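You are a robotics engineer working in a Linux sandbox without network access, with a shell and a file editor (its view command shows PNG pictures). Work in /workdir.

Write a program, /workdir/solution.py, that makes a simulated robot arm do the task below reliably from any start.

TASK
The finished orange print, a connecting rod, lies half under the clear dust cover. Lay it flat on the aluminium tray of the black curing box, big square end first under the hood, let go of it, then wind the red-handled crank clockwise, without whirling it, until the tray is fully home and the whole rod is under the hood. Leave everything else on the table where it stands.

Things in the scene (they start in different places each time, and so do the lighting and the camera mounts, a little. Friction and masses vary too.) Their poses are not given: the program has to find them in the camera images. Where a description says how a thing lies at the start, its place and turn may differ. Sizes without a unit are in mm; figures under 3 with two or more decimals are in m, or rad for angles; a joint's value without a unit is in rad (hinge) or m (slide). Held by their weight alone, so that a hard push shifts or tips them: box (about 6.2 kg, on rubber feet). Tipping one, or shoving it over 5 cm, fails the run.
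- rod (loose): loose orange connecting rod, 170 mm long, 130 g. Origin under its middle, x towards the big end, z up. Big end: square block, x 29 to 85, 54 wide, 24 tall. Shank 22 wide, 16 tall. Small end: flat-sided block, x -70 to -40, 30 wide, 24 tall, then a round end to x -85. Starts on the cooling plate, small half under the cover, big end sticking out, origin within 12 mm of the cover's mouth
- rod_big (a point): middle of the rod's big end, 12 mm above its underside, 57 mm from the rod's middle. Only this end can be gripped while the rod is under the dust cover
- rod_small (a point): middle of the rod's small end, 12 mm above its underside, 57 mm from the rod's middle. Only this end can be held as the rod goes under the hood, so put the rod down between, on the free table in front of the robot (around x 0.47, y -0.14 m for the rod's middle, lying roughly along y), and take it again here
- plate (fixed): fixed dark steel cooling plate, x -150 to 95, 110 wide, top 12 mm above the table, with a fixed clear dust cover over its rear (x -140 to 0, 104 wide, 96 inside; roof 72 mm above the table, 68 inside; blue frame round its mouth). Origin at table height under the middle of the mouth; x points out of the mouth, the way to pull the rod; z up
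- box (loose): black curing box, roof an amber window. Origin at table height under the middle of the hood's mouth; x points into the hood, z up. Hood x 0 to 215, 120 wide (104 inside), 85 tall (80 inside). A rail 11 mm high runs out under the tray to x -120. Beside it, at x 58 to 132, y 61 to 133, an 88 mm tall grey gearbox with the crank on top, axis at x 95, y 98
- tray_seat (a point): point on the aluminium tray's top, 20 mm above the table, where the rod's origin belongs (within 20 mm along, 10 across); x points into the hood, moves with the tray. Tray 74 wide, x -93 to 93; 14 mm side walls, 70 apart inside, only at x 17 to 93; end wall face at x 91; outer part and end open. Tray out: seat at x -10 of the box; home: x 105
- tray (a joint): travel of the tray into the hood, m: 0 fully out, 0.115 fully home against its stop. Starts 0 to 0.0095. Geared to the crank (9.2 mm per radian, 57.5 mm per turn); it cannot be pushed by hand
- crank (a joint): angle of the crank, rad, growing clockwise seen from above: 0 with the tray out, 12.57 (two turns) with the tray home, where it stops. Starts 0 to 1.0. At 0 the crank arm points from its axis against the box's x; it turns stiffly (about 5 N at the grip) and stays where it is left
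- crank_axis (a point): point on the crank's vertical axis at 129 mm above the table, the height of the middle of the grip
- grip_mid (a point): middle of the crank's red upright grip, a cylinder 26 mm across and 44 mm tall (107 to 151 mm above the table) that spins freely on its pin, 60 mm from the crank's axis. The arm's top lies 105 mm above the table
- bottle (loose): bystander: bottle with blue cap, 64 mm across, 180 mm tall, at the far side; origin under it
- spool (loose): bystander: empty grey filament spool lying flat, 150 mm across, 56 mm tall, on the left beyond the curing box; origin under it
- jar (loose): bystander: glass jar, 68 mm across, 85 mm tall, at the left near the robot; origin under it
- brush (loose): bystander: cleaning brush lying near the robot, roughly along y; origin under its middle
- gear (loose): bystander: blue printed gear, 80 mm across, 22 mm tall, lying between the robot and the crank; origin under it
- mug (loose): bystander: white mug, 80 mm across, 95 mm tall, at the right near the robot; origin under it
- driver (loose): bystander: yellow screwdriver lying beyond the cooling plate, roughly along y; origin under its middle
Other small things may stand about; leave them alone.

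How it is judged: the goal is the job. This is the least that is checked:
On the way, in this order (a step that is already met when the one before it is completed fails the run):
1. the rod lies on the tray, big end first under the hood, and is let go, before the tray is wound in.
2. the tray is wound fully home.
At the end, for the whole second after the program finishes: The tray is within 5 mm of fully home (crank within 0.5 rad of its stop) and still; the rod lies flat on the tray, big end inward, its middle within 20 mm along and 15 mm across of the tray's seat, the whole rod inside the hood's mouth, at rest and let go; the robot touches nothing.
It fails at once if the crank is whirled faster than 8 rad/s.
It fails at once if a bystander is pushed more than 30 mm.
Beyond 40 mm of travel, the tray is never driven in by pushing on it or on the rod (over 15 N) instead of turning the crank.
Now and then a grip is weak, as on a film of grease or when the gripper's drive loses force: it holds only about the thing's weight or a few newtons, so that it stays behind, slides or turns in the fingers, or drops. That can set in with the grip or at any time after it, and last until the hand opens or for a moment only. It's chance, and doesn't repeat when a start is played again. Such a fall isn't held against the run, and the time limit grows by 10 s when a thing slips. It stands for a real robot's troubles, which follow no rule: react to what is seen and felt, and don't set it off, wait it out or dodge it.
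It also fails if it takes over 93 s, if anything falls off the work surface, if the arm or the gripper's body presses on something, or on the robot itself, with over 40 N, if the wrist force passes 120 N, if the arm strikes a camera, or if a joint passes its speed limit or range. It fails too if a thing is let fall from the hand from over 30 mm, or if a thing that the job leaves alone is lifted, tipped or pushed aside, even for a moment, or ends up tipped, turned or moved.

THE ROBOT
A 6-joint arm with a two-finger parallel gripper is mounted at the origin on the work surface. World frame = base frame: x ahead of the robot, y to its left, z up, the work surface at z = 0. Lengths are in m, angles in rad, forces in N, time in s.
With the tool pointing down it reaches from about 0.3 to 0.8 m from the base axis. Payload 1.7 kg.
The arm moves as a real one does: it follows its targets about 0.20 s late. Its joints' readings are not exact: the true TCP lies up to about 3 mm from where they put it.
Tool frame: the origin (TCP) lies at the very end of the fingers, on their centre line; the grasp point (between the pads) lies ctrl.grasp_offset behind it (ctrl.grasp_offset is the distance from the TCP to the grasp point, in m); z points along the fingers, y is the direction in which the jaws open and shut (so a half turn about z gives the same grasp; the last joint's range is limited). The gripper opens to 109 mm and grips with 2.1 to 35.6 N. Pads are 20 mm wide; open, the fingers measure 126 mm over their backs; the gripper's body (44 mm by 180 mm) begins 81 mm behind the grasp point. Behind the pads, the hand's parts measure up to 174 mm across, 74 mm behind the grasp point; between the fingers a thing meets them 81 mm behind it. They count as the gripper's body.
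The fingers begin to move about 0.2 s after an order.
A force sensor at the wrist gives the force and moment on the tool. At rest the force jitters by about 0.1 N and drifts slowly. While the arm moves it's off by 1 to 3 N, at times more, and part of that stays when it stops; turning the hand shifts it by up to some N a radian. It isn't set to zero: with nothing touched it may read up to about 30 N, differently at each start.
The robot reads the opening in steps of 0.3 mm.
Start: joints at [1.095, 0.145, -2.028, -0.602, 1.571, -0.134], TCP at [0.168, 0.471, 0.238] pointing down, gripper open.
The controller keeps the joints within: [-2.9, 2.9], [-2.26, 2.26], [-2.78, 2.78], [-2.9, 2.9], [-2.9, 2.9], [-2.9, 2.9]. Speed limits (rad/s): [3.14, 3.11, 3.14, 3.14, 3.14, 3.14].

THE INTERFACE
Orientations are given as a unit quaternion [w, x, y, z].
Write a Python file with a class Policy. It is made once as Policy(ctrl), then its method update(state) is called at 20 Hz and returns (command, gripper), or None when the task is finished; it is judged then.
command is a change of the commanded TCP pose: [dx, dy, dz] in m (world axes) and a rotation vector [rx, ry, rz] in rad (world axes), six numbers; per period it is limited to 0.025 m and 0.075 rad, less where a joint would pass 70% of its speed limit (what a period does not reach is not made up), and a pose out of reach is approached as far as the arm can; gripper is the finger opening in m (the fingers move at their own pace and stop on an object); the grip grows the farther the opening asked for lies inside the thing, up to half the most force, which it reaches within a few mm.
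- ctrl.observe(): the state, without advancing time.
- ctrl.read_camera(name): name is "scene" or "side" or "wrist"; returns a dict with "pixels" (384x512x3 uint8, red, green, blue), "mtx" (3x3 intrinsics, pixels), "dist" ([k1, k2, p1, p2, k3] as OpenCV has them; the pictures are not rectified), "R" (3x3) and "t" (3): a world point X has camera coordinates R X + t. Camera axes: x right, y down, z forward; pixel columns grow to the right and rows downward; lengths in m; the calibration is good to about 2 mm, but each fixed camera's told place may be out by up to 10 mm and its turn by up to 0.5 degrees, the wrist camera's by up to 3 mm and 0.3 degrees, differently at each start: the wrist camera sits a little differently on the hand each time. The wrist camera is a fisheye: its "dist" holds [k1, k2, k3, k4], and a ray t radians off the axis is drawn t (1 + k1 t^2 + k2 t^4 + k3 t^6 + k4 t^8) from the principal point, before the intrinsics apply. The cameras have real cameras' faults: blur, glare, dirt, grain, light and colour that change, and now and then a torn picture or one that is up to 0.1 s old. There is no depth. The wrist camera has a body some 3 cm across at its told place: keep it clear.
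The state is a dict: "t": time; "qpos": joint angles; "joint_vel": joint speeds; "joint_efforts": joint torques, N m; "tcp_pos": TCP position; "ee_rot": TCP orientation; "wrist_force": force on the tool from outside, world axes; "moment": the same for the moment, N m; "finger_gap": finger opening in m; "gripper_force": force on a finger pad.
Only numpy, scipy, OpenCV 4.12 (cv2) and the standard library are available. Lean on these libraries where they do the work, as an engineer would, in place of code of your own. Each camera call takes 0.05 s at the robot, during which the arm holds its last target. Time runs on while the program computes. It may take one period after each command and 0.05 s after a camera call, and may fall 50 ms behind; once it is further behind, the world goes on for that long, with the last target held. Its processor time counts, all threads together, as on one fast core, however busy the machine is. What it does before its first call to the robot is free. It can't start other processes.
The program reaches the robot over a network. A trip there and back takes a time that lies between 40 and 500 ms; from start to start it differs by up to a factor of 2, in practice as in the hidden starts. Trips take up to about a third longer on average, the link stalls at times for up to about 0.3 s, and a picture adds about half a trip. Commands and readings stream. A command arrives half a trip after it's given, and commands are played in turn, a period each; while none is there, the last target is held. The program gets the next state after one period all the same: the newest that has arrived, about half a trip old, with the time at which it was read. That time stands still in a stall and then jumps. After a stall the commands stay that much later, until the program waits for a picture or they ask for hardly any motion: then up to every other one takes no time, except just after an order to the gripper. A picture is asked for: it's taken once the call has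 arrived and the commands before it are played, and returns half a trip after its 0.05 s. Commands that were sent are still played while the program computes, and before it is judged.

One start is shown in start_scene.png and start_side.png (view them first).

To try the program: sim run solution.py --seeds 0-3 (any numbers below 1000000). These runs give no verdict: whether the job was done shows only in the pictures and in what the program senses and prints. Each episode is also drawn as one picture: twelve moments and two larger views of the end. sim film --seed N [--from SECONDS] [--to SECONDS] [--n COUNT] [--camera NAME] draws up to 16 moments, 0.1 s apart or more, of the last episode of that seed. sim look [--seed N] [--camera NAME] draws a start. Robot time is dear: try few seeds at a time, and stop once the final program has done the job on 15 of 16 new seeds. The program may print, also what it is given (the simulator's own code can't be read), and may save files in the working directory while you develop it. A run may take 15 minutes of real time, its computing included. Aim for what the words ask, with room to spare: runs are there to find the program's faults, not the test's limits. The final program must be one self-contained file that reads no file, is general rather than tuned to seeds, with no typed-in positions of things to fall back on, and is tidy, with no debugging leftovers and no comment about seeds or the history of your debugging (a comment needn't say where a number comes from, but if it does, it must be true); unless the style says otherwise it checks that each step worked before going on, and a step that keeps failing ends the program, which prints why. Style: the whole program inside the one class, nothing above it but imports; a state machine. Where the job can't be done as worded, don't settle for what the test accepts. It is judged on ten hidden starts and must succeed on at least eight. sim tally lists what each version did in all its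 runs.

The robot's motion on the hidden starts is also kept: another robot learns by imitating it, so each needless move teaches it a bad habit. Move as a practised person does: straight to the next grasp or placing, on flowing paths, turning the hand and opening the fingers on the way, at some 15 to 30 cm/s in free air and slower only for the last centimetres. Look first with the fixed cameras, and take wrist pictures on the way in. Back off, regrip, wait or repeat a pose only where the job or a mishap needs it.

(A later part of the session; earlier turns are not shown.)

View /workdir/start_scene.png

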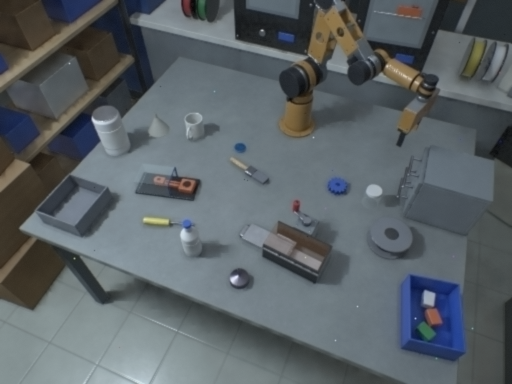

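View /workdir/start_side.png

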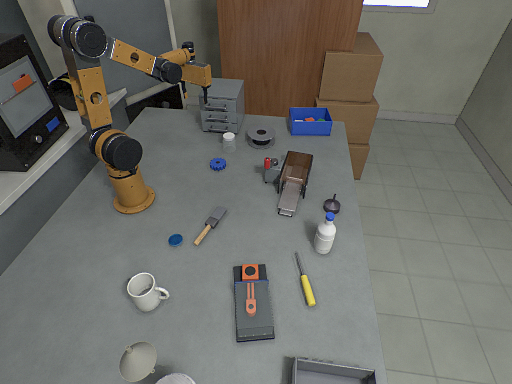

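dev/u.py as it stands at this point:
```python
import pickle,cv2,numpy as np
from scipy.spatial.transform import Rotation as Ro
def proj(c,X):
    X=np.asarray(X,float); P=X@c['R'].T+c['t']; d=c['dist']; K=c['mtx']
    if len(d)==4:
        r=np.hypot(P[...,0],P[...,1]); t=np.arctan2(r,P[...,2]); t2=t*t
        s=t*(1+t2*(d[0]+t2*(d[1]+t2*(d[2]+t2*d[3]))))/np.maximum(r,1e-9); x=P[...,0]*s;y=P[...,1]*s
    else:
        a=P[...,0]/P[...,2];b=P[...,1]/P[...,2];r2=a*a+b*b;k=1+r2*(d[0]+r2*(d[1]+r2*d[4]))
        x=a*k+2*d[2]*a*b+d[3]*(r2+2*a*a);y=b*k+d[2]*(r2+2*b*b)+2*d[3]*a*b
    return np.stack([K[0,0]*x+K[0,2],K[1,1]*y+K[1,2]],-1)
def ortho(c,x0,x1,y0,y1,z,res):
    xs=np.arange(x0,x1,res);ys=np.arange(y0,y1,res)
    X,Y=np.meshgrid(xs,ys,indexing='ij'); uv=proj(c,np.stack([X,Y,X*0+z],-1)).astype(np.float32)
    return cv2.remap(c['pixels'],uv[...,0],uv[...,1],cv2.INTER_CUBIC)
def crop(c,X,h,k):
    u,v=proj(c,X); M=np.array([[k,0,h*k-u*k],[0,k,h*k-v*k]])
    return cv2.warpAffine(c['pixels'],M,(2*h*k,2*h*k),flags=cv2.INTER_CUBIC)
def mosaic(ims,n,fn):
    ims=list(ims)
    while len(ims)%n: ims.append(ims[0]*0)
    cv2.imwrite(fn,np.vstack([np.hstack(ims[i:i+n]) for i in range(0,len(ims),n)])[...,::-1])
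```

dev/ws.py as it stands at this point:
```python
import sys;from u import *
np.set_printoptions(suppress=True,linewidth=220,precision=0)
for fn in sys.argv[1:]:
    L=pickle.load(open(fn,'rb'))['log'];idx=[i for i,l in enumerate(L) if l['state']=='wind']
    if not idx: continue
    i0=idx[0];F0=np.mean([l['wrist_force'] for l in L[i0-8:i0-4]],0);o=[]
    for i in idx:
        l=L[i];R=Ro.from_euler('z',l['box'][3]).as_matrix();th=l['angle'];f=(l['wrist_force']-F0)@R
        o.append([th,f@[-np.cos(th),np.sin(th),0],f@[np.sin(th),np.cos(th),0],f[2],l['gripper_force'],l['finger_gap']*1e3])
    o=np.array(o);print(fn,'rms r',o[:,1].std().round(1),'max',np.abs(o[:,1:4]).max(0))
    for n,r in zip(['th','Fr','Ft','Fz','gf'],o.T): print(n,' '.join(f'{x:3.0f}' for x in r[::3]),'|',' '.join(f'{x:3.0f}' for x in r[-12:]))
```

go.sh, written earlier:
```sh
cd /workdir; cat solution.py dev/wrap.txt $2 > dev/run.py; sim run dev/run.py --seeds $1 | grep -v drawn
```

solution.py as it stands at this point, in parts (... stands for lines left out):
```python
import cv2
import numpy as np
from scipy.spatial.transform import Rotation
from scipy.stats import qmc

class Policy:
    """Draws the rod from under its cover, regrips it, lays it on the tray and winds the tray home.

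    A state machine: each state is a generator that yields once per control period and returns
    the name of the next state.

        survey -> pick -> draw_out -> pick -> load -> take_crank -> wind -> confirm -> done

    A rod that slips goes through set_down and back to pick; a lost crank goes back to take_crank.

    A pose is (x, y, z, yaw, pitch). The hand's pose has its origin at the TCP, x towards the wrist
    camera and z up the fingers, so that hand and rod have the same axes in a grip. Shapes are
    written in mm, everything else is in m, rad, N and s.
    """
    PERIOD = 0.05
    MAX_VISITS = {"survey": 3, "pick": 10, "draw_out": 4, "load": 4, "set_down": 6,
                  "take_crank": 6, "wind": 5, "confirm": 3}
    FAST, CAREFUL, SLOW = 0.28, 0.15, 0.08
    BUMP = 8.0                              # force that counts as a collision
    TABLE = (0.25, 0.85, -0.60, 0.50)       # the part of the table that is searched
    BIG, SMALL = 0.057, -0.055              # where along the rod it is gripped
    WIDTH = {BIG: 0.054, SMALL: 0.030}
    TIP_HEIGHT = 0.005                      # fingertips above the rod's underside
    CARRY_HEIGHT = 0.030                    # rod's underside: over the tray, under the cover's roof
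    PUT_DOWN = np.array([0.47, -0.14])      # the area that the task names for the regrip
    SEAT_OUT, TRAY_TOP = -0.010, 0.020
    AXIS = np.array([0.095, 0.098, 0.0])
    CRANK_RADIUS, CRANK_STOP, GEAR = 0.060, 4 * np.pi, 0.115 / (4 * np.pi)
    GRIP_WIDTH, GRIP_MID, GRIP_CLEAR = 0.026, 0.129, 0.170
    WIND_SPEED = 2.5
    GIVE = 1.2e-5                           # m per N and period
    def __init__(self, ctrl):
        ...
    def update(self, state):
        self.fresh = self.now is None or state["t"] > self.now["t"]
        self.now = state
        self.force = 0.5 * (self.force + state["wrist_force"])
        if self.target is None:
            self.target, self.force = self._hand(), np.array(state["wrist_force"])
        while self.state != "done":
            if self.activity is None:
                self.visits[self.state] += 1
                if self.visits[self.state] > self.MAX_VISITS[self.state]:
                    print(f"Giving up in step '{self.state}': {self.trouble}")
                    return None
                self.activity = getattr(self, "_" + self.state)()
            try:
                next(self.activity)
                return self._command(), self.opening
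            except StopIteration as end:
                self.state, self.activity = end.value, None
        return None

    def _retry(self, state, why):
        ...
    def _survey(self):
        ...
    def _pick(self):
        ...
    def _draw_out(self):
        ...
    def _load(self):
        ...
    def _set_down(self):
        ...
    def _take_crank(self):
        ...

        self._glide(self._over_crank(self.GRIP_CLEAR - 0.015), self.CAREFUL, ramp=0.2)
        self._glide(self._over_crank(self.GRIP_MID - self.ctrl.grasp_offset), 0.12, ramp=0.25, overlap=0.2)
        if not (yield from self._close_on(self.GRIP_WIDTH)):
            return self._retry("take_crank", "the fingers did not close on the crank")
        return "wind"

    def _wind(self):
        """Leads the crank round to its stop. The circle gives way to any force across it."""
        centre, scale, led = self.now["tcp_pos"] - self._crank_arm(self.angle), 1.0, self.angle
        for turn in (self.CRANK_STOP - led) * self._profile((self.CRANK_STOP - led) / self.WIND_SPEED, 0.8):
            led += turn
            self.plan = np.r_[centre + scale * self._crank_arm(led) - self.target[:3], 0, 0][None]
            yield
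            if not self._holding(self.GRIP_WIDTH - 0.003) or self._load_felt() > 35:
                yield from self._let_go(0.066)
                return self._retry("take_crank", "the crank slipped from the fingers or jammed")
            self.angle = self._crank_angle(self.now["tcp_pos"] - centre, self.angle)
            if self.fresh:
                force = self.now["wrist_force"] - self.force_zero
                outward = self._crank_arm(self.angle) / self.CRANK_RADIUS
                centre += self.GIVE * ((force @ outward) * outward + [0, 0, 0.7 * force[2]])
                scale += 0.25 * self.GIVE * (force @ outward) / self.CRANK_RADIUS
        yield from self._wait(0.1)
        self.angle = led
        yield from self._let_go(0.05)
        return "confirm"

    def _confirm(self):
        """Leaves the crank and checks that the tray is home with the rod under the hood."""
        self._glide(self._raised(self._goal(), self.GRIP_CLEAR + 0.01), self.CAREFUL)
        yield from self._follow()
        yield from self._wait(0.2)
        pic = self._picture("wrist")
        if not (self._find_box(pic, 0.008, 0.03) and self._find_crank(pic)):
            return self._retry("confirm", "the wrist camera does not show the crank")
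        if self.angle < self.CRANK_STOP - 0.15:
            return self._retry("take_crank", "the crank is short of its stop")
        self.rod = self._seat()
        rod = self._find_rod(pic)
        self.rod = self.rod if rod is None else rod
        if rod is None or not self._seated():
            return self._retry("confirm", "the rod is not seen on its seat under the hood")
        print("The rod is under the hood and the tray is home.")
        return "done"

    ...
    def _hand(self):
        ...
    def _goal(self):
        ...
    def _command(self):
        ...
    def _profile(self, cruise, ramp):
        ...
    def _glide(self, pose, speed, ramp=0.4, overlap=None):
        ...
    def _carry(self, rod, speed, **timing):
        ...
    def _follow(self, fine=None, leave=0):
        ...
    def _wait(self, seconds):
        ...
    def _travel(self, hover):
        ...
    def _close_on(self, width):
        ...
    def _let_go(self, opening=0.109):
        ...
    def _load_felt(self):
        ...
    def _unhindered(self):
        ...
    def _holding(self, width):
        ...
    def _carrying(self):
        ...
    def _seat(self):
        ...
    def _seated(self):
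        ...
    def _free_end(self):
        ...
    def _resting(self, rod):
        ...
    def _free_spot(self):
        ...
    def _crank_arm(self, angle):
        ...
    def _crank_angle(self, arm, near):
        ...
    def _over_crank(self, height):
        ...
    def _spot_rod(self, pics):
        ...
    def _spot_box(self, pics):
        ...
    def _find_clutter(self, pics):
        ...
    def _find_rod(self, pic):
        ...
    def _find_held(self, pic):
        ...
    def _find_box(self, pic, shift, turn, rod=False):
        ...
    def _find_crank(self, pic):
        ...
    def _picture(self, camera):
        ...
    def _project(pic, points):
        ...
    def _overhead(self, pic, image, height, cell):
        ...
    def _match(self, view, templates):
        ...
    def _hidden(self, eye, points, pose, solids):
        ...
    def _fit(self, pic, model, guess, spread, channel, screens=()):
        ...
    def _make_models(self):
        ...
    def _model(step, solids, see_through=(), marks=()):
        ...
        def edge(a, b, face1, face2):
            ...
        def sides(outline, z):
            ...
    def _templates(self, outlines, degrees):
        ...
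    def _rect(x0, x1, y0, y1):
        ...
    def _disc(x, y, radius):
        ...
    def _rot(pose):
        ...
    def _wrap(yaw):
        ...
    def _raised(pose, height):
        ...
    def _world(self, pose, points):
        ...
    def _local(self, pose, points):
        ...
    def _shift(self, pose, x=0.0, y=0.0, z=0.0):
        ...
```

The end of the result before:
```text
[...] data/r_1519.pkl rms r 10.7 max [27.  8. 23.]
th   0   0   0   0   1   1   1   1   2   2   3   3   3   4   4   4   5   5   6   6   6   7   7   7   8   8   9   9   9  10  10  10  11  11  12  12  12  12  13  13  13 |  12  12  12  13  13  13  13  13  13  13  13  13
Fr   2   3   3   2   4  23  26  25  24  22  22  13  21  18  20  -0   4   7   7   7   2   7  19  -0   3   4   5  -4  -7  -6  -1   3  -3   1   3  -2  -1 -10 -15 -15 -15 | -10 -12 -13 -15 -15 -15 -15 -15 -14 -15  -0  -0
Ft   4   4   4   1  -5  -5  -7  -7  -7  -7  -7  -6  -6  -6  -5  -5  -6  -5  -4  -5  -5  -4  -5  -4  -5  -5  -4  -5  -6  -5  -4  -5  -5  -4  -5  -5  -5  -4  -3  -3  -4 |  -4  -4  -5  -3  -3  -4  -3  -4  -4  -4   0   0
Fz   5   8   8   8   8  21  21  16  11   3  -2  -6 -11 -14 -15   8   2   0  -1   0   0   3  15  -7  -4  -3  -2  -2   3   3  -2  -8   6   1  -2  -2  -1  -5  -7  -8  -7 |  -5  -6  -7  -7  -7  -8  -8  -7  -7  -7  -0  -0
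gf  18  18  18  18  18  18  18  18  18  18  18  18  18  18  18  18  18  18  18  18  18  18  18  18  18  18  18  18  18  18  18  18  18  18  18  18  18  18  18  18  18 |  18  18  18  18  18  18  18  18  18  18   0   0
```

```bash
cd /workdir; cat > dev/w2.py <<'E'
import sys;from u import *
from scipy.optimize import least_squares
L=pickle.load(open(sys.argv[1],'rb'))['log'];idx=[i for i,l in enumerate(L) if l['state']=='wind'];i0=idx[0]
F0=np.mean([l['wrist_force'] for l in L[i0-8:i0-4]],0);L=L[i0:idx[-1]];A=lambda k:np.array([l[k] for l in L])
P=A('tcp_pos');C=A('cmd')[:,:3];F=A('wrist_force')-F0
c=least_squares(lambda c:np.linalg.norm(P[:,:2]-c,axis=1)-.06,P[:,:2].mean(0)).x
def pol(P): d=P[:,:2]-c;return -np.unwrap(np.arctan2(d[:,1],d[:,0])),np.hypot(*d.T)*1e3-60,(P[:,2]-L[0]['tcp_pos'][2])*1e3
a,r,z=pol(P);ac,rc,zc=pol(C);u=(P[:,:2]-c)/.06
rows=[('dr meas,cmd',[(a,r),(ac,rc)]),('dz',[(a,z),(ac,zc)]),('Fr,Fz',[(a,(F[:,:2]*u).sum(1)),(a,F[:,2])]),('Fx,Fy',[(a,F[:,0]),(a,F[:,1])]),('qvel',[(a,A('joint_vel')[:,j]) for j in range(6)]),('gf gap-26',[(a,A('gripper_force')),(a,A('finger_gap')*1e3-26)])]
W,H=1500,200;out=[]
for n,S in rows:
    im=np.full((H,W,3),255,np.uint8);lo=min(y.min() for _,y in S);hi=max(y.max() for _,y in S)
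    y0=int(H-10-(0-lo)/(hi-lo)*(H-20));cv2.line(im,(0,y0),(W,y0),(200,200,200))
    for j,(x,y) in enumerate(S): cv2.polylines(im,[np.c_[(x-a[0]+.1)/12.7*W,H-10-(y-lo)/(hi-lo)*(H-20)].astype(np.int32)],False,[(255,0,0),(0,160,0),(0,0,255),(200,0,200),(0,180,200),(0,0,0)][j],1,cv2.LINE_AA)
    cv2.putText(im,f'{n} {lo:.1f}..{hi:.1f}',(5,15),0,.55,(0,0,0));im[-1]=0;out.append(im)
mosaic(out,1,sys.argv[2])
E
python3 dev/w2.py data/r_1177.pkl data/p.png
```

View /workdir/data/p.png

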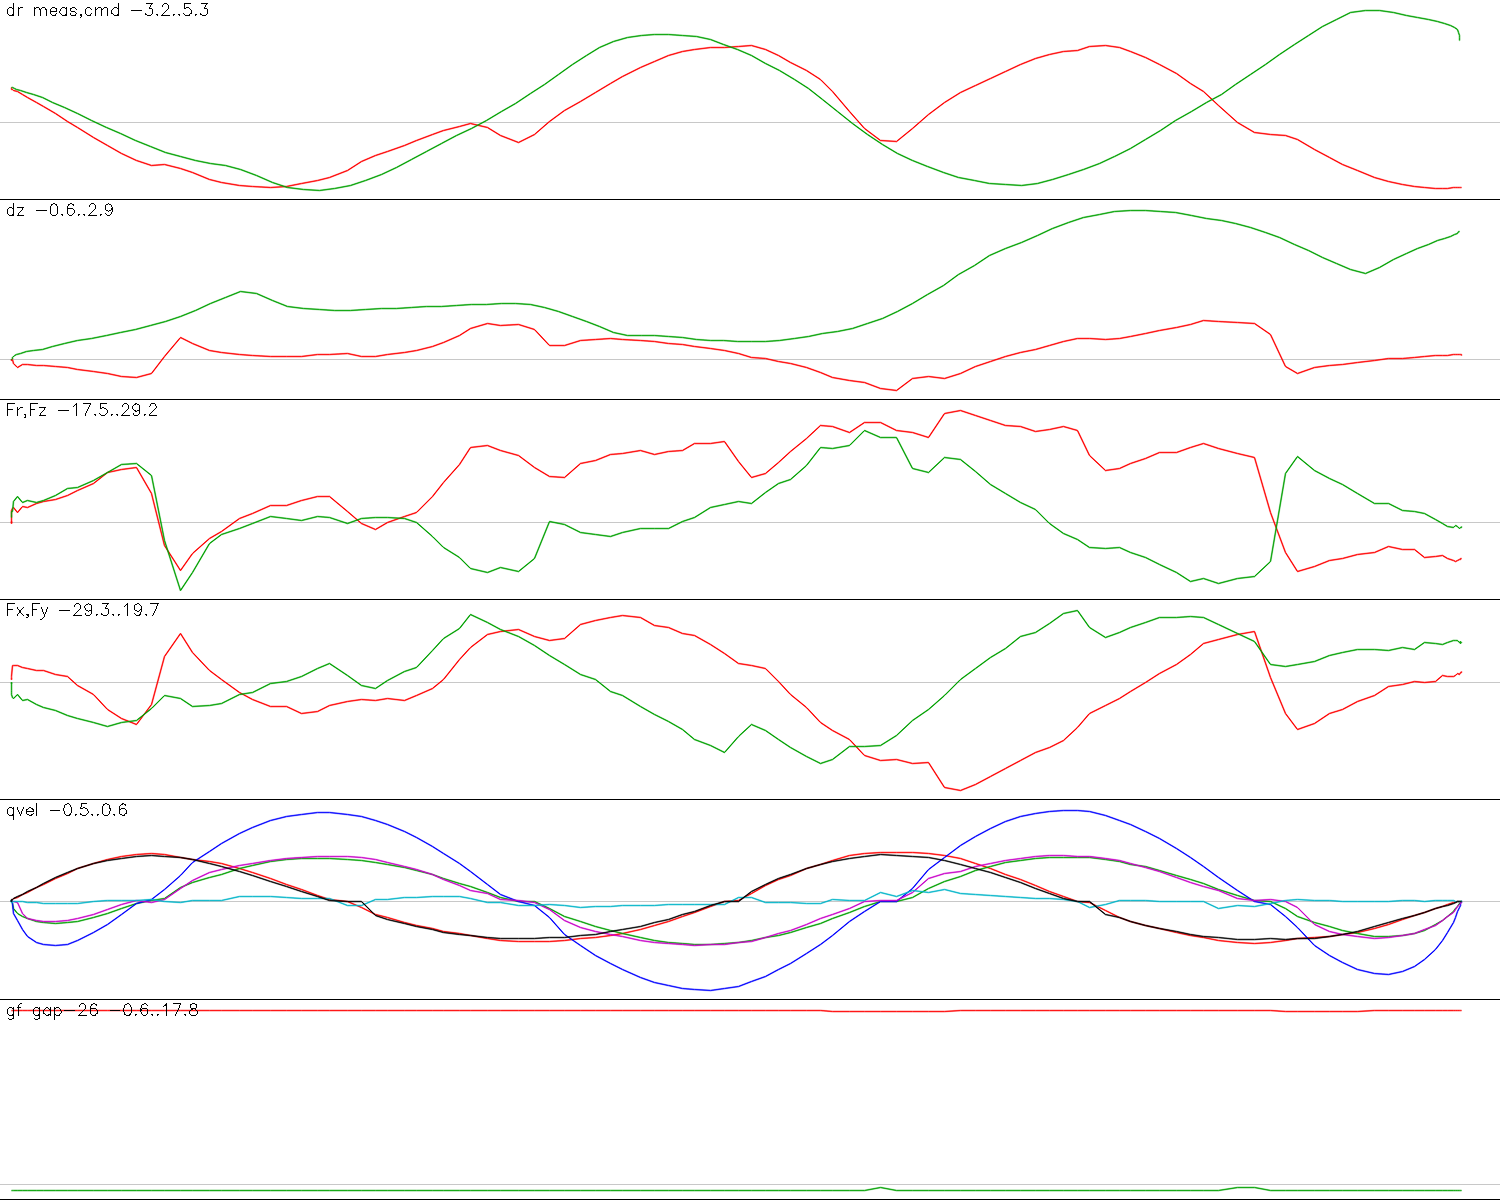

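```bash
cd /workdir; python3 - <<'E'
s=open('solution.py').read()
a=s.index('    def _wind'); b=s.index('    def _confirm')
s=s[:a]+'''    def _wind(self):
        """Leads the crank round to its stop. The crank holds the hand to its true circle, so the
        circle's centre is refitted to the path that the joints report."""
        centre, led = self.now["tcp_pos"] - self._crank_arm(self.angle), self.angle
        weight = 2.0 * np.eye(2)
        for turn in (self.CRANK_STOP - led) * self._profile((self.CRANK_STOP - led) / self.WIND_SPEED, 0.8):
            led += turn
            self.plan = np.r_[centre + self._crank_arm(led) - self.target[:3], 0, 0][None]
            yield
            if not self._holding(self.GRIP_WIDTH - 0.003) or self._load_felt() > 40:
                yield from self._let_go(0.066)
                return self._retry("take_crank", "the crank slipped from the fingers or jammed")
            arm = (self.now["tcp_pos"] - centre) * [1, 1, 0]
            before, self.angle = self.angle, self._crank_angle(arm, self.angle)
            outward, share = arm[:2] / np.linalg.norm(arm), 8 * abs(self.angle - before)
            weight = (1 - 0.02 * share) * weight + share * np.outer(outward, outward)
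            centre[:2] += np.linalg.solve(weight, share * outward * (np.linalg.norm(arm) - self.CRANK_RADIUS))
            centre[2] += share * self.GIVE * (self.force - self.force_zero)[2]
        yield from self._wait(0.1)
        self.angle = led
        yield from self._let_go(0.05)
        return "confirm"

'''+s[b:]
s=s.replace("1.2e-5   ","4e-6   ")
s=s.replace("        self.fresh = self.now is None or state[\"t\"] > self.now[\"t\"]\n","")
open('solution.py','w').write(s)
E
cat > dev/c2.txt <<'E'
    def _pick(s):
        s.visits['wind']=1
        s._glide(s._over_crank(0.2),0.3); yield from s._follow()
        s._find_box(s._picture('wrist'),0.025,0.08)
        return 'take_crank'
    def _find_rod(s,pic): return s.rod
    def _wind(s):
        for o in (0.024,0.0245,0.025,0.0253,0.0256):
            s.opening=o; yield from s._wait(0.5); print(o,s.now['finger_gap'],s.now['gripper_force'])
            if s.now['gripper_force']<9: break
        return (yield from super()._wind())
E
bash dev/go.sh 1-2 dev/crank.txt; python3 dev/ws.py data/r_1177.pkl data/r_1519.pkl;python3 dev/w2.py data/r_1177.pkl data/p.png; bash dev/go.sh 1-2 dev/c2.txt; python3 dev/ws.py data/r_1177.pkl data/r_1519.pkl
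```

View /workdir/data/p.png

```text
seed 1: ran (13.28 s, 0.06 s of it while the program computed)
  peaks (forces smoothed over 0.04 s; joint_speed as a share of its limit): {'wrist_N': 36.95, 'joint_speed': 0.31}
  printed:
    The rod is under the hood and the tray is home.
    survey@0.0 pick@0.4 take_crank@2.4 wind@4.8 confirm@10.9 done@11.8
    angle-stop -0.001 rod-seat [0. 0. 0.] aim 0.0
    /workdir/data/r_1177.pkl
seed 2: ran (17.13 s, 0.09 s of it while the program computed)
  peaks (forces smoothed over 0.04 s; joint_speed as a share of its limit): {'wrist_N': 35.71, 'joint_speed': 0.23}
  printed:
    6.4 s: the crank slipped from the fingers or jammed
    The rod is under the hood and the tray is home.
    survey@0.0 pick@0.5 take_crank@2.2 wind@4.7 take_crank@6.4 wind@8.8 confirm@14.6 done@15.6
    angle-stop -0.012 rod-seat [0. 0. 0.] aim 0.0
    /workdir/data/r_1519.pkl
2 run
data/r_1177.pkl rms r 7.8 max [27.  7. 27.]
th   0   0   0   0   0   1   1   1   2   2   3   3   3   4   4   4   5   5   6   6   6   7   7   7   8   8   9   9   9  10  10  10  11  11  11  12  12  12  12  13  13 |  12  12  12  12  12  13  13  13  13  13  13  13
Fr   0   0   3   3   5   8  17  26   1   5   4   5  -4  -2   5  19  16  21  21  20  21  13  19  25  27  16  21  18  18   8  13  19  20  12  14  16  13  12  11  11  11 |  13  12  11  11  11  11  10  11  11  11  11   0
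Ft  -1  -1  -2  -5  -5  -6  -5  -5  -6  -4  -5  -4  -5  -5  -4  -5  -6  -5  -6  -5  -5  -6  -5  -4  -7  -6  -7  -6  -5  -5  -4  -4  -5  -5  -5  -6  -6  -5  -5  -5  -5 |  -6  -5  -5  -5  -5  -5  -6  -5  -5  -6  -5  -1
Fz   2   3   3   6   6  10  16  27  -5   3   2   3   3   3  -1 -11  -8  -6  -3  -1   3   7  13  21  25   9  10   7   1  -1  -4 -10 -13   0  -3  -2  -1  -1   1   1   1 |  -1  -1  -0   1   1   0   1   1   1   1   1   1
gf  18  18  18  18  18  18  18  18  18  18  18  18  18  18  18  18  18  18  18  18  18  18  18  18  18  18  18  18  18  18  18  18  18  18  18  18  18  18  18  18  18 |  18  18  18  18  18  18  18  18  18  18  18   0
data/r_1519.pkl rms r 10.1 max [30. 11. 26.]
th   0   0   0   0   1   1   1   1   2   2   2   2   1   1   1   1   1   2   2   2   3   3   3   4   4   4   5   5   6   6   6   7   7   7   8   8   9   9   9  10  10  10  11  11  12  12  12  12  13  13  13 |  12  12  12  12  13  13  13  13  13  13  13  13
Fr   2   3   3   3   8  26  27  26   1   0   0  -0  20  20  18  12  22  30  28  24  22  12  14  20  20  -1   3   2   4   3   2   8  25  18  22  21  19  12  10  15  20  15   3   5   6   7   4  -6  -7  -7  -1 |  -0  -4  -6  -6  -7  -7  -8  -7  -7  -7  -7  -1
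Ft   4   4   4   1  -5  -5  -6 -10  -2   1  -0  -1   2   2  -1  -6  -7  -8  -7  -7  -6  -6  -5  -5  -5  -4  -6  -4  -5  -5  -5  -5  -6  -5  -5  -6  -7  -6  -5  -7  -5  -5  -5  -5  -4  -4  -4  -5  -3  -4   1 |  -3  -5  -5  -5  -3  -3  -4  -4  -4  -4  -4   1
Fz   5   8   8   8  12  26  22  20   0  -0  -0  -0  20  20  19   9  17  19  12   7   1  -1  -6 -11 -13   9   5   4   3   4   2   8  23  12  13   9   4  -1  -3  -8 -14 -14   4   2   1   0   1  -1  -2  -2   0 |  -0  -0  -1  -1  -2  -2  -2  -2  -2  -2  -2   0
gf  18  18  18  18  18  18  18  18   0   0   0   0  18  18  18  18  18  18  18  18  18  18  18  18  18  18  18  18  18  18  18  18  18  18  18  18  18  18  18  18  18  18  18  18  18  18  18  18  18  18   0 |  18  18  18  18  18  18  18  18  18  18  18   0
seed 1: ran (15.78 s)
  peaks (forces smoothed over 0.04 s; joint_speed as a share of its limit): {'wrist_N': 16.8, 'joint_speed': 0.31}
  printed:
    0.024 0.025414000000000003 17.785430226739667
    0.0245 0.025414000000000003 17.78503918464427
    0.025 0.025414000000000003 17.785107809879737
    0.0253 0.025676 12.428570911288261
    0.0256 0.025676 6.491561606526375
    The rod is under the hood and the tray is home.
    survey@0.0 pick@0.4 take_crank@2.4 wind@4.7 confirm@13.3 done@14.3
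    angle-stop -0.027 rod-seat [0. 0. 0.] aim 0.0
    /workdir/data/r_1177.pkl
seed 2: ran (15.73 s, 0.07 s of it while the program computed)
  peaks (forces smoothed over 0.04 s; joint_speed as a share of its limit): {'wrist_N': 16.55, 'joint_speed': 0.23}
  printed:
    0.024 0.025414000000000003 17.78697218745947
    0.0245 0.025414000000000003 17.7870799228549
    0.025 0.025414000000000003 17.786897756159306
    0.0253 0.025676 11.550607793033123
    0.0256 0.025676 5.124966627918184
    The rod is under the hood and the tray is home.
    survey@0.0 pick@0.5 take_crank@2.2 wind@4.6 confirm@13.2 done@14.2
    angle-stop -0.034 rod-seat [0. 0. 0.] aim 0.0
    /workdir/data/r_1519.pkl
2 run
data/r_1177.pkl rms r 4.3 max [12.  7. 12.]
th   0   0   0   0   0   0   0   0   0   0   0   0   0   0   0   0   0   0   0   0   0   1   1   1   2   2   2   3   3   3   4   4   5   5   5   6   6   6   7   7   8   8   8   9   9   9  10  10  10  11  11  12  12  12  12  13  13  13 |  12  12  12  12  12  13  13  13  13  13  13  13
Fr   0  -0   0   1   0   1   1   1   1   1   1   1   1   0   1   0   1   1   0   3   4   6   7   7   9  -1   1  -0   0   0   1  -0   1   2   1   0   2   1   0  -1   5   8  -7  -9  -9 -10  -9  -5  -0  10   1  12   6   6   5   5   5   0 |   6   5   5   5   5   5   5   4   5   5   5   0
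Ft  -1  -1  -0   0   0  -0  -0   0   0  -0  -0   0   0  -0  -0   0  -0  -0  -0  -1  -5  -5  -4  -6  -6   0  -0   0  -1  -0   1  -0  -1  -0   0  -0  -1  -2  -0  -0  -4  -0  -7  -5  -5  -5  -6  -4  -4  -5  -5  -5  -5  -5  -5  -6  -5  -1 |  -4  -4  -5  -5  -5  -6  -5  -5  -5  -5  -5  -1
Fz   1   3   5   6   6   6   6   6   6   6   6   6   6   6   6   6   5   5   6   5  10  10  10   9  10  -1   0  -0  -1  -1   1  -1   0   1   1  -1   1   1   1  -0   1   3 -11  -7  -4  -1   1   1  -1  -8   6  -2   0   0  -0   0   1   1 |   0  -0  -0  -0   0   0   1   0   1   1   1   1
gf  18  18  18  18  18  18  18  18  18  18  18  18  13  12  12  12   7   6   6   6   7   7   7   7   8   0   0   0   0   0   0   0   0   0   0   0   0   0   0   0   3   6   7   7   7   7   7   6   6   7   7   8   5   5   5   5   5   0 |   5   5   5   5   5   5   5   5   5   5   5   0
data/r_1519.pkl rms r 4.0 max [13.  7. 13.]
th   0   0   0   0   0   0   0   0   0   0   0   0   0   0   0   0   0   0   0   0   0   1   1   1   2   2   2   3   3   3   4   4   5   5   5   6   6   6   7   7   7   8   8   8   9   9  10  10  10  11  11  11  12  12  12  13  13  13 |  12  12  12  12  13  13  13  13  13  13  13  13
Fr   2   4   4   4   4   4   4   4   4   4   4   4   4   4   4   4   4   3   4   3   1   5   5   9   1  -0   0  -0  -0  -0  -0   0   1   0   1   0  -1   1   0   1   3   6   6   6  -2 -11  -7  -3  -2 -13   2   7  11  11   1   0   1   1 |   9   4   1   1  -0   0   1   2   1   1   0   1
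Ft   4   4   4   4   4   4   4   4   4   4   4   4   4   4   4   4   3   3   4   4  -5  -4  -5  -5   1   0   1  -0  -1  -1   1   0  -0   1   0  -0   0   1   0   0  -4  -5  -5  -5  -6  -7  -5  -6  -4  -5  -5  -4  -6  -4  -5  -4  -4   0 |  -4  -4  -5  -4  -4  -4  -4  -5  -4  -4  -1   0
Fz   5   8   8   8   8   8   8   8   8   9   8   9   8   8   8   8   7   8   7   7   8   8   3   2  -0  -1  -0  -1   1   0  -1   0  -0  -0  -1  -1   1  -0   0  -0   0  -4  -3  -3  -3  -0   1  -2  -3  13  -1  -2  -4  -3  -2  -2  -1  -0 |  -1  -2  -2  -2  -2  -2  -1  -1  -1  -1  -0  -0
gf  18  18  18  18  18  18  18  18  18  18  18  18  14  12  12  12   5   5   5   5   5   5   4   6   0   0   0   0   0   0   0   0   0   0   0   0   0   0   0   0   3   3   3   3   3   7   6   3   3   7   6   7   7   8   7   7   7   0 |   7   7   7   7   7   7   7   7   7   7   0   0
```

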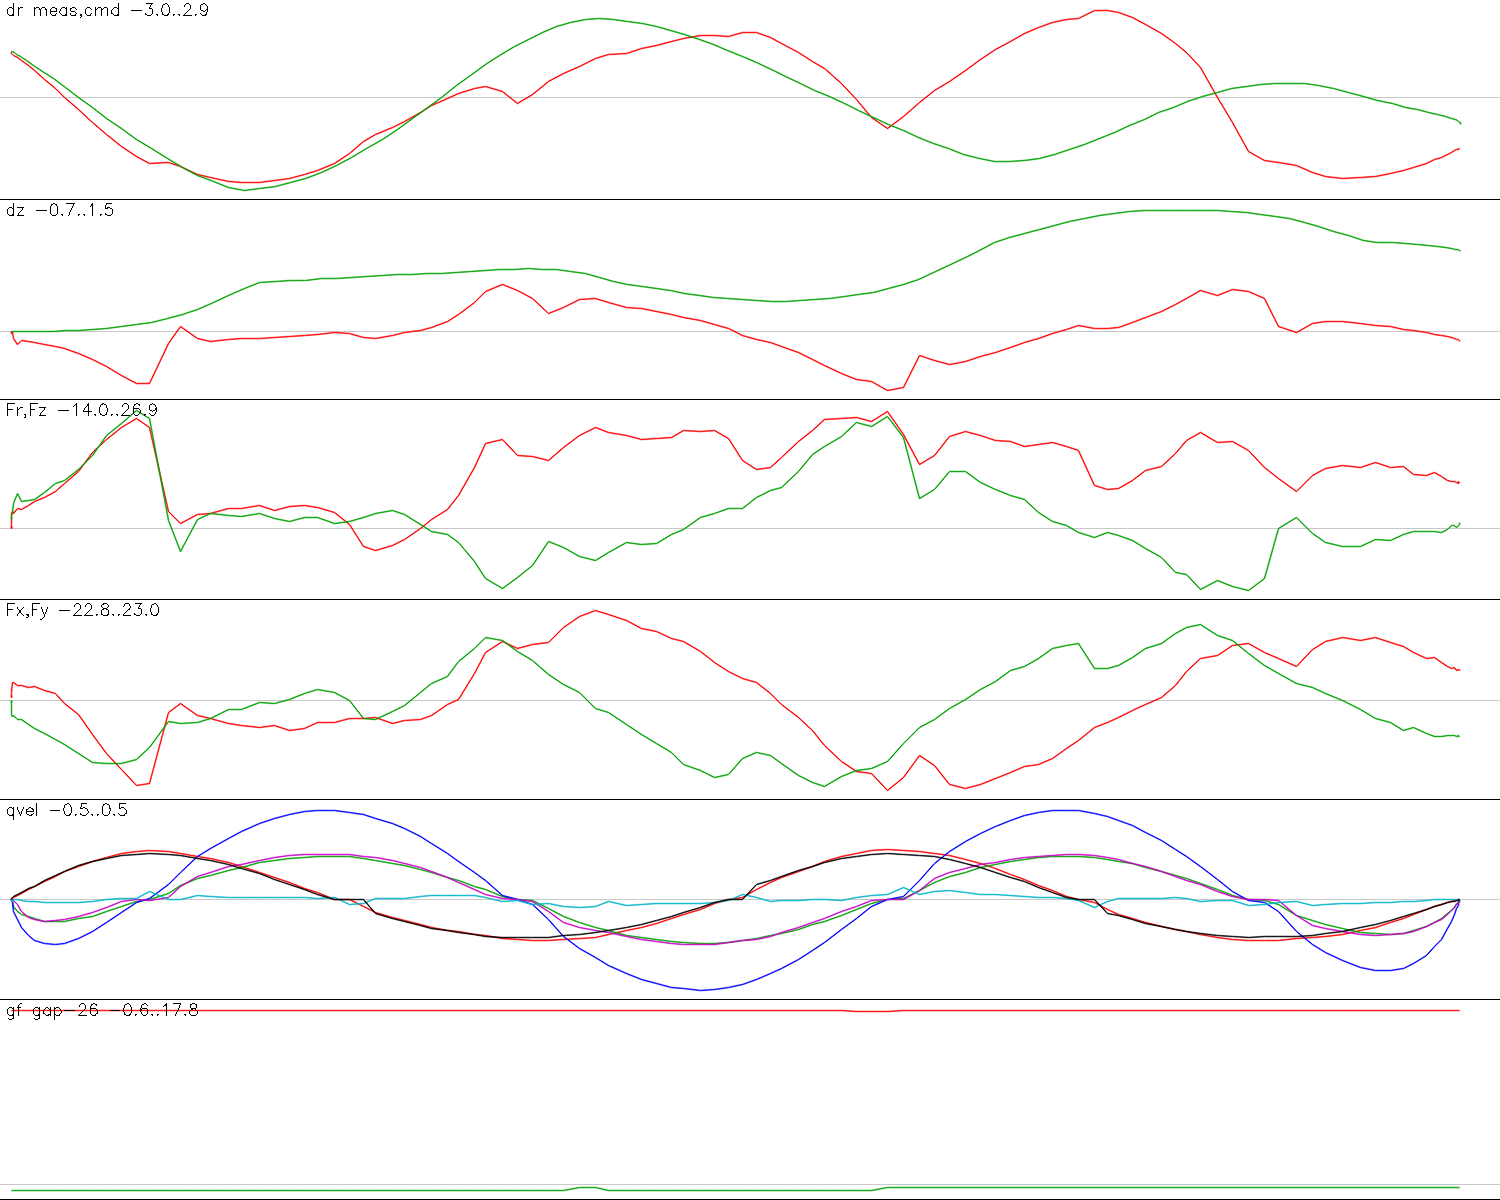

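```bash
cd /workdir; python3 dev/w2.py data/r_1177.pkl data/p.png; python3 dev/w2.py data/r_1519.pkl data/p2.png; python3 -c "
import cv2,numpy as np
a,b=cv2.imread('data/p.png'),cv2.imread('data/p2.png');cv2.imwrite('data/p.png',np.vstack([a[:600],b[:600]]))"
```

View /workdir/data/p.png

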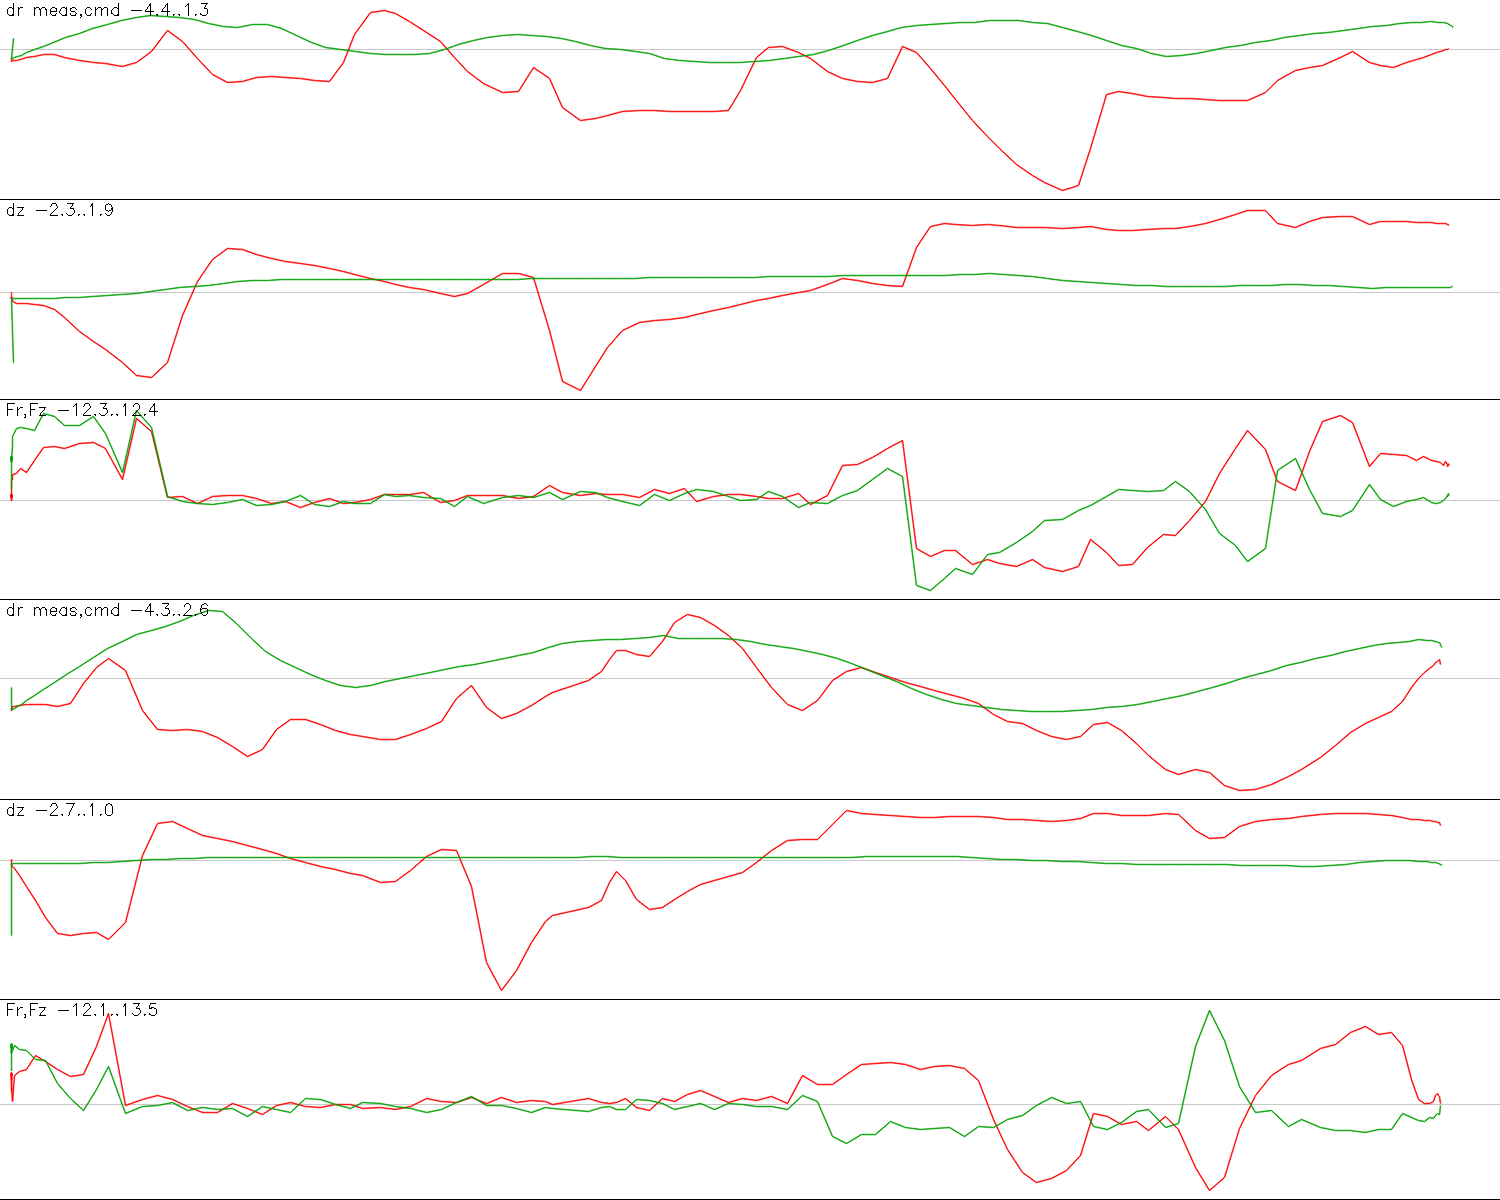

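```bash
cd /workdir; cat dev/crank.txt | head -7 > dev/c3.txt; cat >> dev/c3.txt <<'E'
    def _wind(self):
        centre, led = self.now["tcp_pos"] - self._crank_arm(self.angle), self.angle
        weight = 2.0 * np.eye(2); extra=0
        for turn in (self.CRANK_STOP - led) * self._profile((self.CRANK_STOP - led) / self.W, 0.8):
            led += turn
            self.plan = np.r_[centre + (1+self.SH*(turn/.05)**2+extra/.06)*self._crank_arm(led) - self.target[:3], 0, 0][None]
            yield
            if not self._holding(self.GRIP_WIDTH - 0.003) or self._load_felt() > 45:
                yield from self._let_go(0.066)
                return self._retry("take_crank", "the crank slipped from the fingers or jammed")
            arm = (self.now["tcp_pos"] - centre) * [1, 1, 0]
            before, self.angle = self.angle, self._crank_angle(arm, self.angle)
            outward, share = arm[:2] / np.linalg.norm(arm), 8 * abs(self.angle - before)
            f=self.now['wrist_force']-self.force_zero; fr=f[:2]@outward
            weight = (1 - 0.02 * share) * weight + share * np.outer(outward, outward)
            centre[:2] += self.RLS*np.linalg.solve(weight, share * outward * (np.linalg.norm(arm) - self.CRANK_RADIUS))+share*self.GC*fr*outward
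            extra += share*self.GR*fr
            centre[2] += share * 3e-6 * f[2]
        print('extra',extra)
        yield from self._wait(0.1)
        self.angle = led
        yield from self._let_go(0.05)
        return "confirm"
E
for v in "W=2.2;SH=0.004;RLS=0;GC=0;GR=2e-6" "W=2.2;SH=0.004;RLS=0;GC=4e-6;GR=3e-6"; do echo "== $v"; cp dev/c3.txt dev/c2.txt; echo "    $v" >> dev/c2.txt; bash dev/go.sh 1-2 dev/c2.txt | grep -E "peaks|extra|slipped|angle"; python3 dev/ws.py data/r_1177.pkl data/r_1519.pkl | grep -vE "^gf|^Ft" | cut -d'|' -f1; done
```

```text
== W=2.2;SH=0.004;RLS=0;GC=0;GR=2e-6
  peaks (forces smoothed over 0.04 s; joint_speed as a share of its limit): {'wrist_N': 21.96, 'joint_speed': 0.31}
    extra 0.0004370773336303413
    angle-stop -0.006 rod-seat [0. 0. 0.] aim 0.0
  peaks (forces smoothed over 0.04 s; joint_speed as a share of its limit): {'wrist_N': 36.29, 'joint_speed': 0.23}
    extra 0.00033420560909476254
    angle-stop -0.024 rod-seat [0. 0. 0.] aim 0.0
data/r_1177.pkl rms r 6.1 max [18.  6. 19.]
th   0   0   0   0   0   1   1   1   2   2   2   3   3   3   4   4   4   4   5   5   6   6   6   6   7   7   7   8   8   8   9   9   9  10  10  10  11  11  11  12  12  12  12  13  13  13 
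Fr  -0  -0   3   3   4   4   4   7 -13  -8  -2   0   1  -9  -6  -4   5  15   7  10  11  10   8   3   1   3   7   6 -10  -1   1   3  -2  -6  -4   0  10   4   4   7   6   6   5   5   5   1 
Fz   0   2   3   5   6   6   7  11  -8  -7  -1   2   3   5   4   5  -1 -10   6  -0   2   1   2   2   3   5   9  10 -12  -2   1   1   2   4   4   0  -5   2   5   1   0   0   1   1   1  -0 
data/r_1519.pkl rms r 14.8 max [27.  7. 27.]
th   0   0   0   0   0   1   1   1   2   2   2   3   3   3   4   4   4   5   5   5   6   6   6   7   7   7   7   8   8   9   9   9   9  10  10  10  11  11  11  12  12  12  12  13  13  13 
Fr   1   3   3   3   5  16  25  23  24  22  20  10   6   4   2   0 -27 -19 -15 -12 -10  -9 -17 -14  -4  19   9  21  20  20  16   7   7   6   6 -12 -20 -15 -11 -10  -9 -14 -19 -19 -20   1 
Fz   5   8   8   8   9  19  25  18  18  11   6   1   0  -1  -0   2  24  19  15   7   4  -1  -5  -7  -2  15   3  10   7   2  -2  -5  -4  -6  -6   4  20  12   7   3  -1  -4  -7  -7  -8  -0 
== W=2.2;SH=0.004;RLS=0;GC=4e-6;GR=3e-6
  peaks (forces smoothed over 0.04 s; joint_speed as a share of its limit): {'wrist_N': 22.04, 'joint_speed': 0.31}
    extra 0.0005252795672541025
    angle-stop 0.012 rod-seat [0. 0. 0.] aim 0.0
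  peaks (forces smoothed over 0.04 s; joint_speed as a share of its limit): {'wrist_N': 35.5, 'joint_speed': 0.23}
    extra 0.0006223746695652156
    angle-stop -0.001 rod-seat [0. 0. 0.] aim 0.0
data/r_1177.pkl rms r 5.5 max [18.  6. 18.]
th   0   0   0   0   0   1   1   1   2   2   2   3   3   3   4   4   4   4   5   5   6   6   6   7   7   7   7   8   8   8   9   9   9  10  10  10  11  11  11  12  12  12  12  13  13  13 
Fr  -0  -0   3   3   3   3   6   8  -7  -9  -3   0   1  -8  -7  -4   4  14   6   8   8   9   7   1  -1   2   8   7  -7   2   3   4  -3  -6  -4   1   8  -2   1   3   2   3   2   2   1   1 
Fz   2   3   3   4   5   7   8  13   1  -8  -1   2   3   5   5   5  -1  -9   8   2   3   3   3   2   3   3   8  12  -9   1   2   2   2   4   3   1  -4   3   6   2   2   2   2   1   0   0 
data/r_1519.pkl rms r 11.0 max [26.  8. 26.]
th   0   0   0   0   0   1   1   1   2   2   2   3   3   3   4   4   4   5   5   5   6   6   6   7   7   7   8   8   8   9   9   9   9  10  10  10  11  11  11  12  12  12  12  13  13  13 
Fr   2   3   3   3   5  18  26  21  24  21  18  10   5   3   5   2 -20 -15 -11  -7  -6  -8 -16 -15  -9   9  -6   9  12  12   8  -0   2   4   7   1 -11  -4  -2  -1  -1  -5 -12 -13 -13  -0 
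Fz   5   8   8   8  10  19  25  17  16  10   5   1   1  -1  -1   1  19  17  11   7   4   1  -4  -6  -6   8 -11   2   4   2  -2   0  -1  -4  -7  -4  15   8   4   2  -0  -1  -4  -4  -4   0
```

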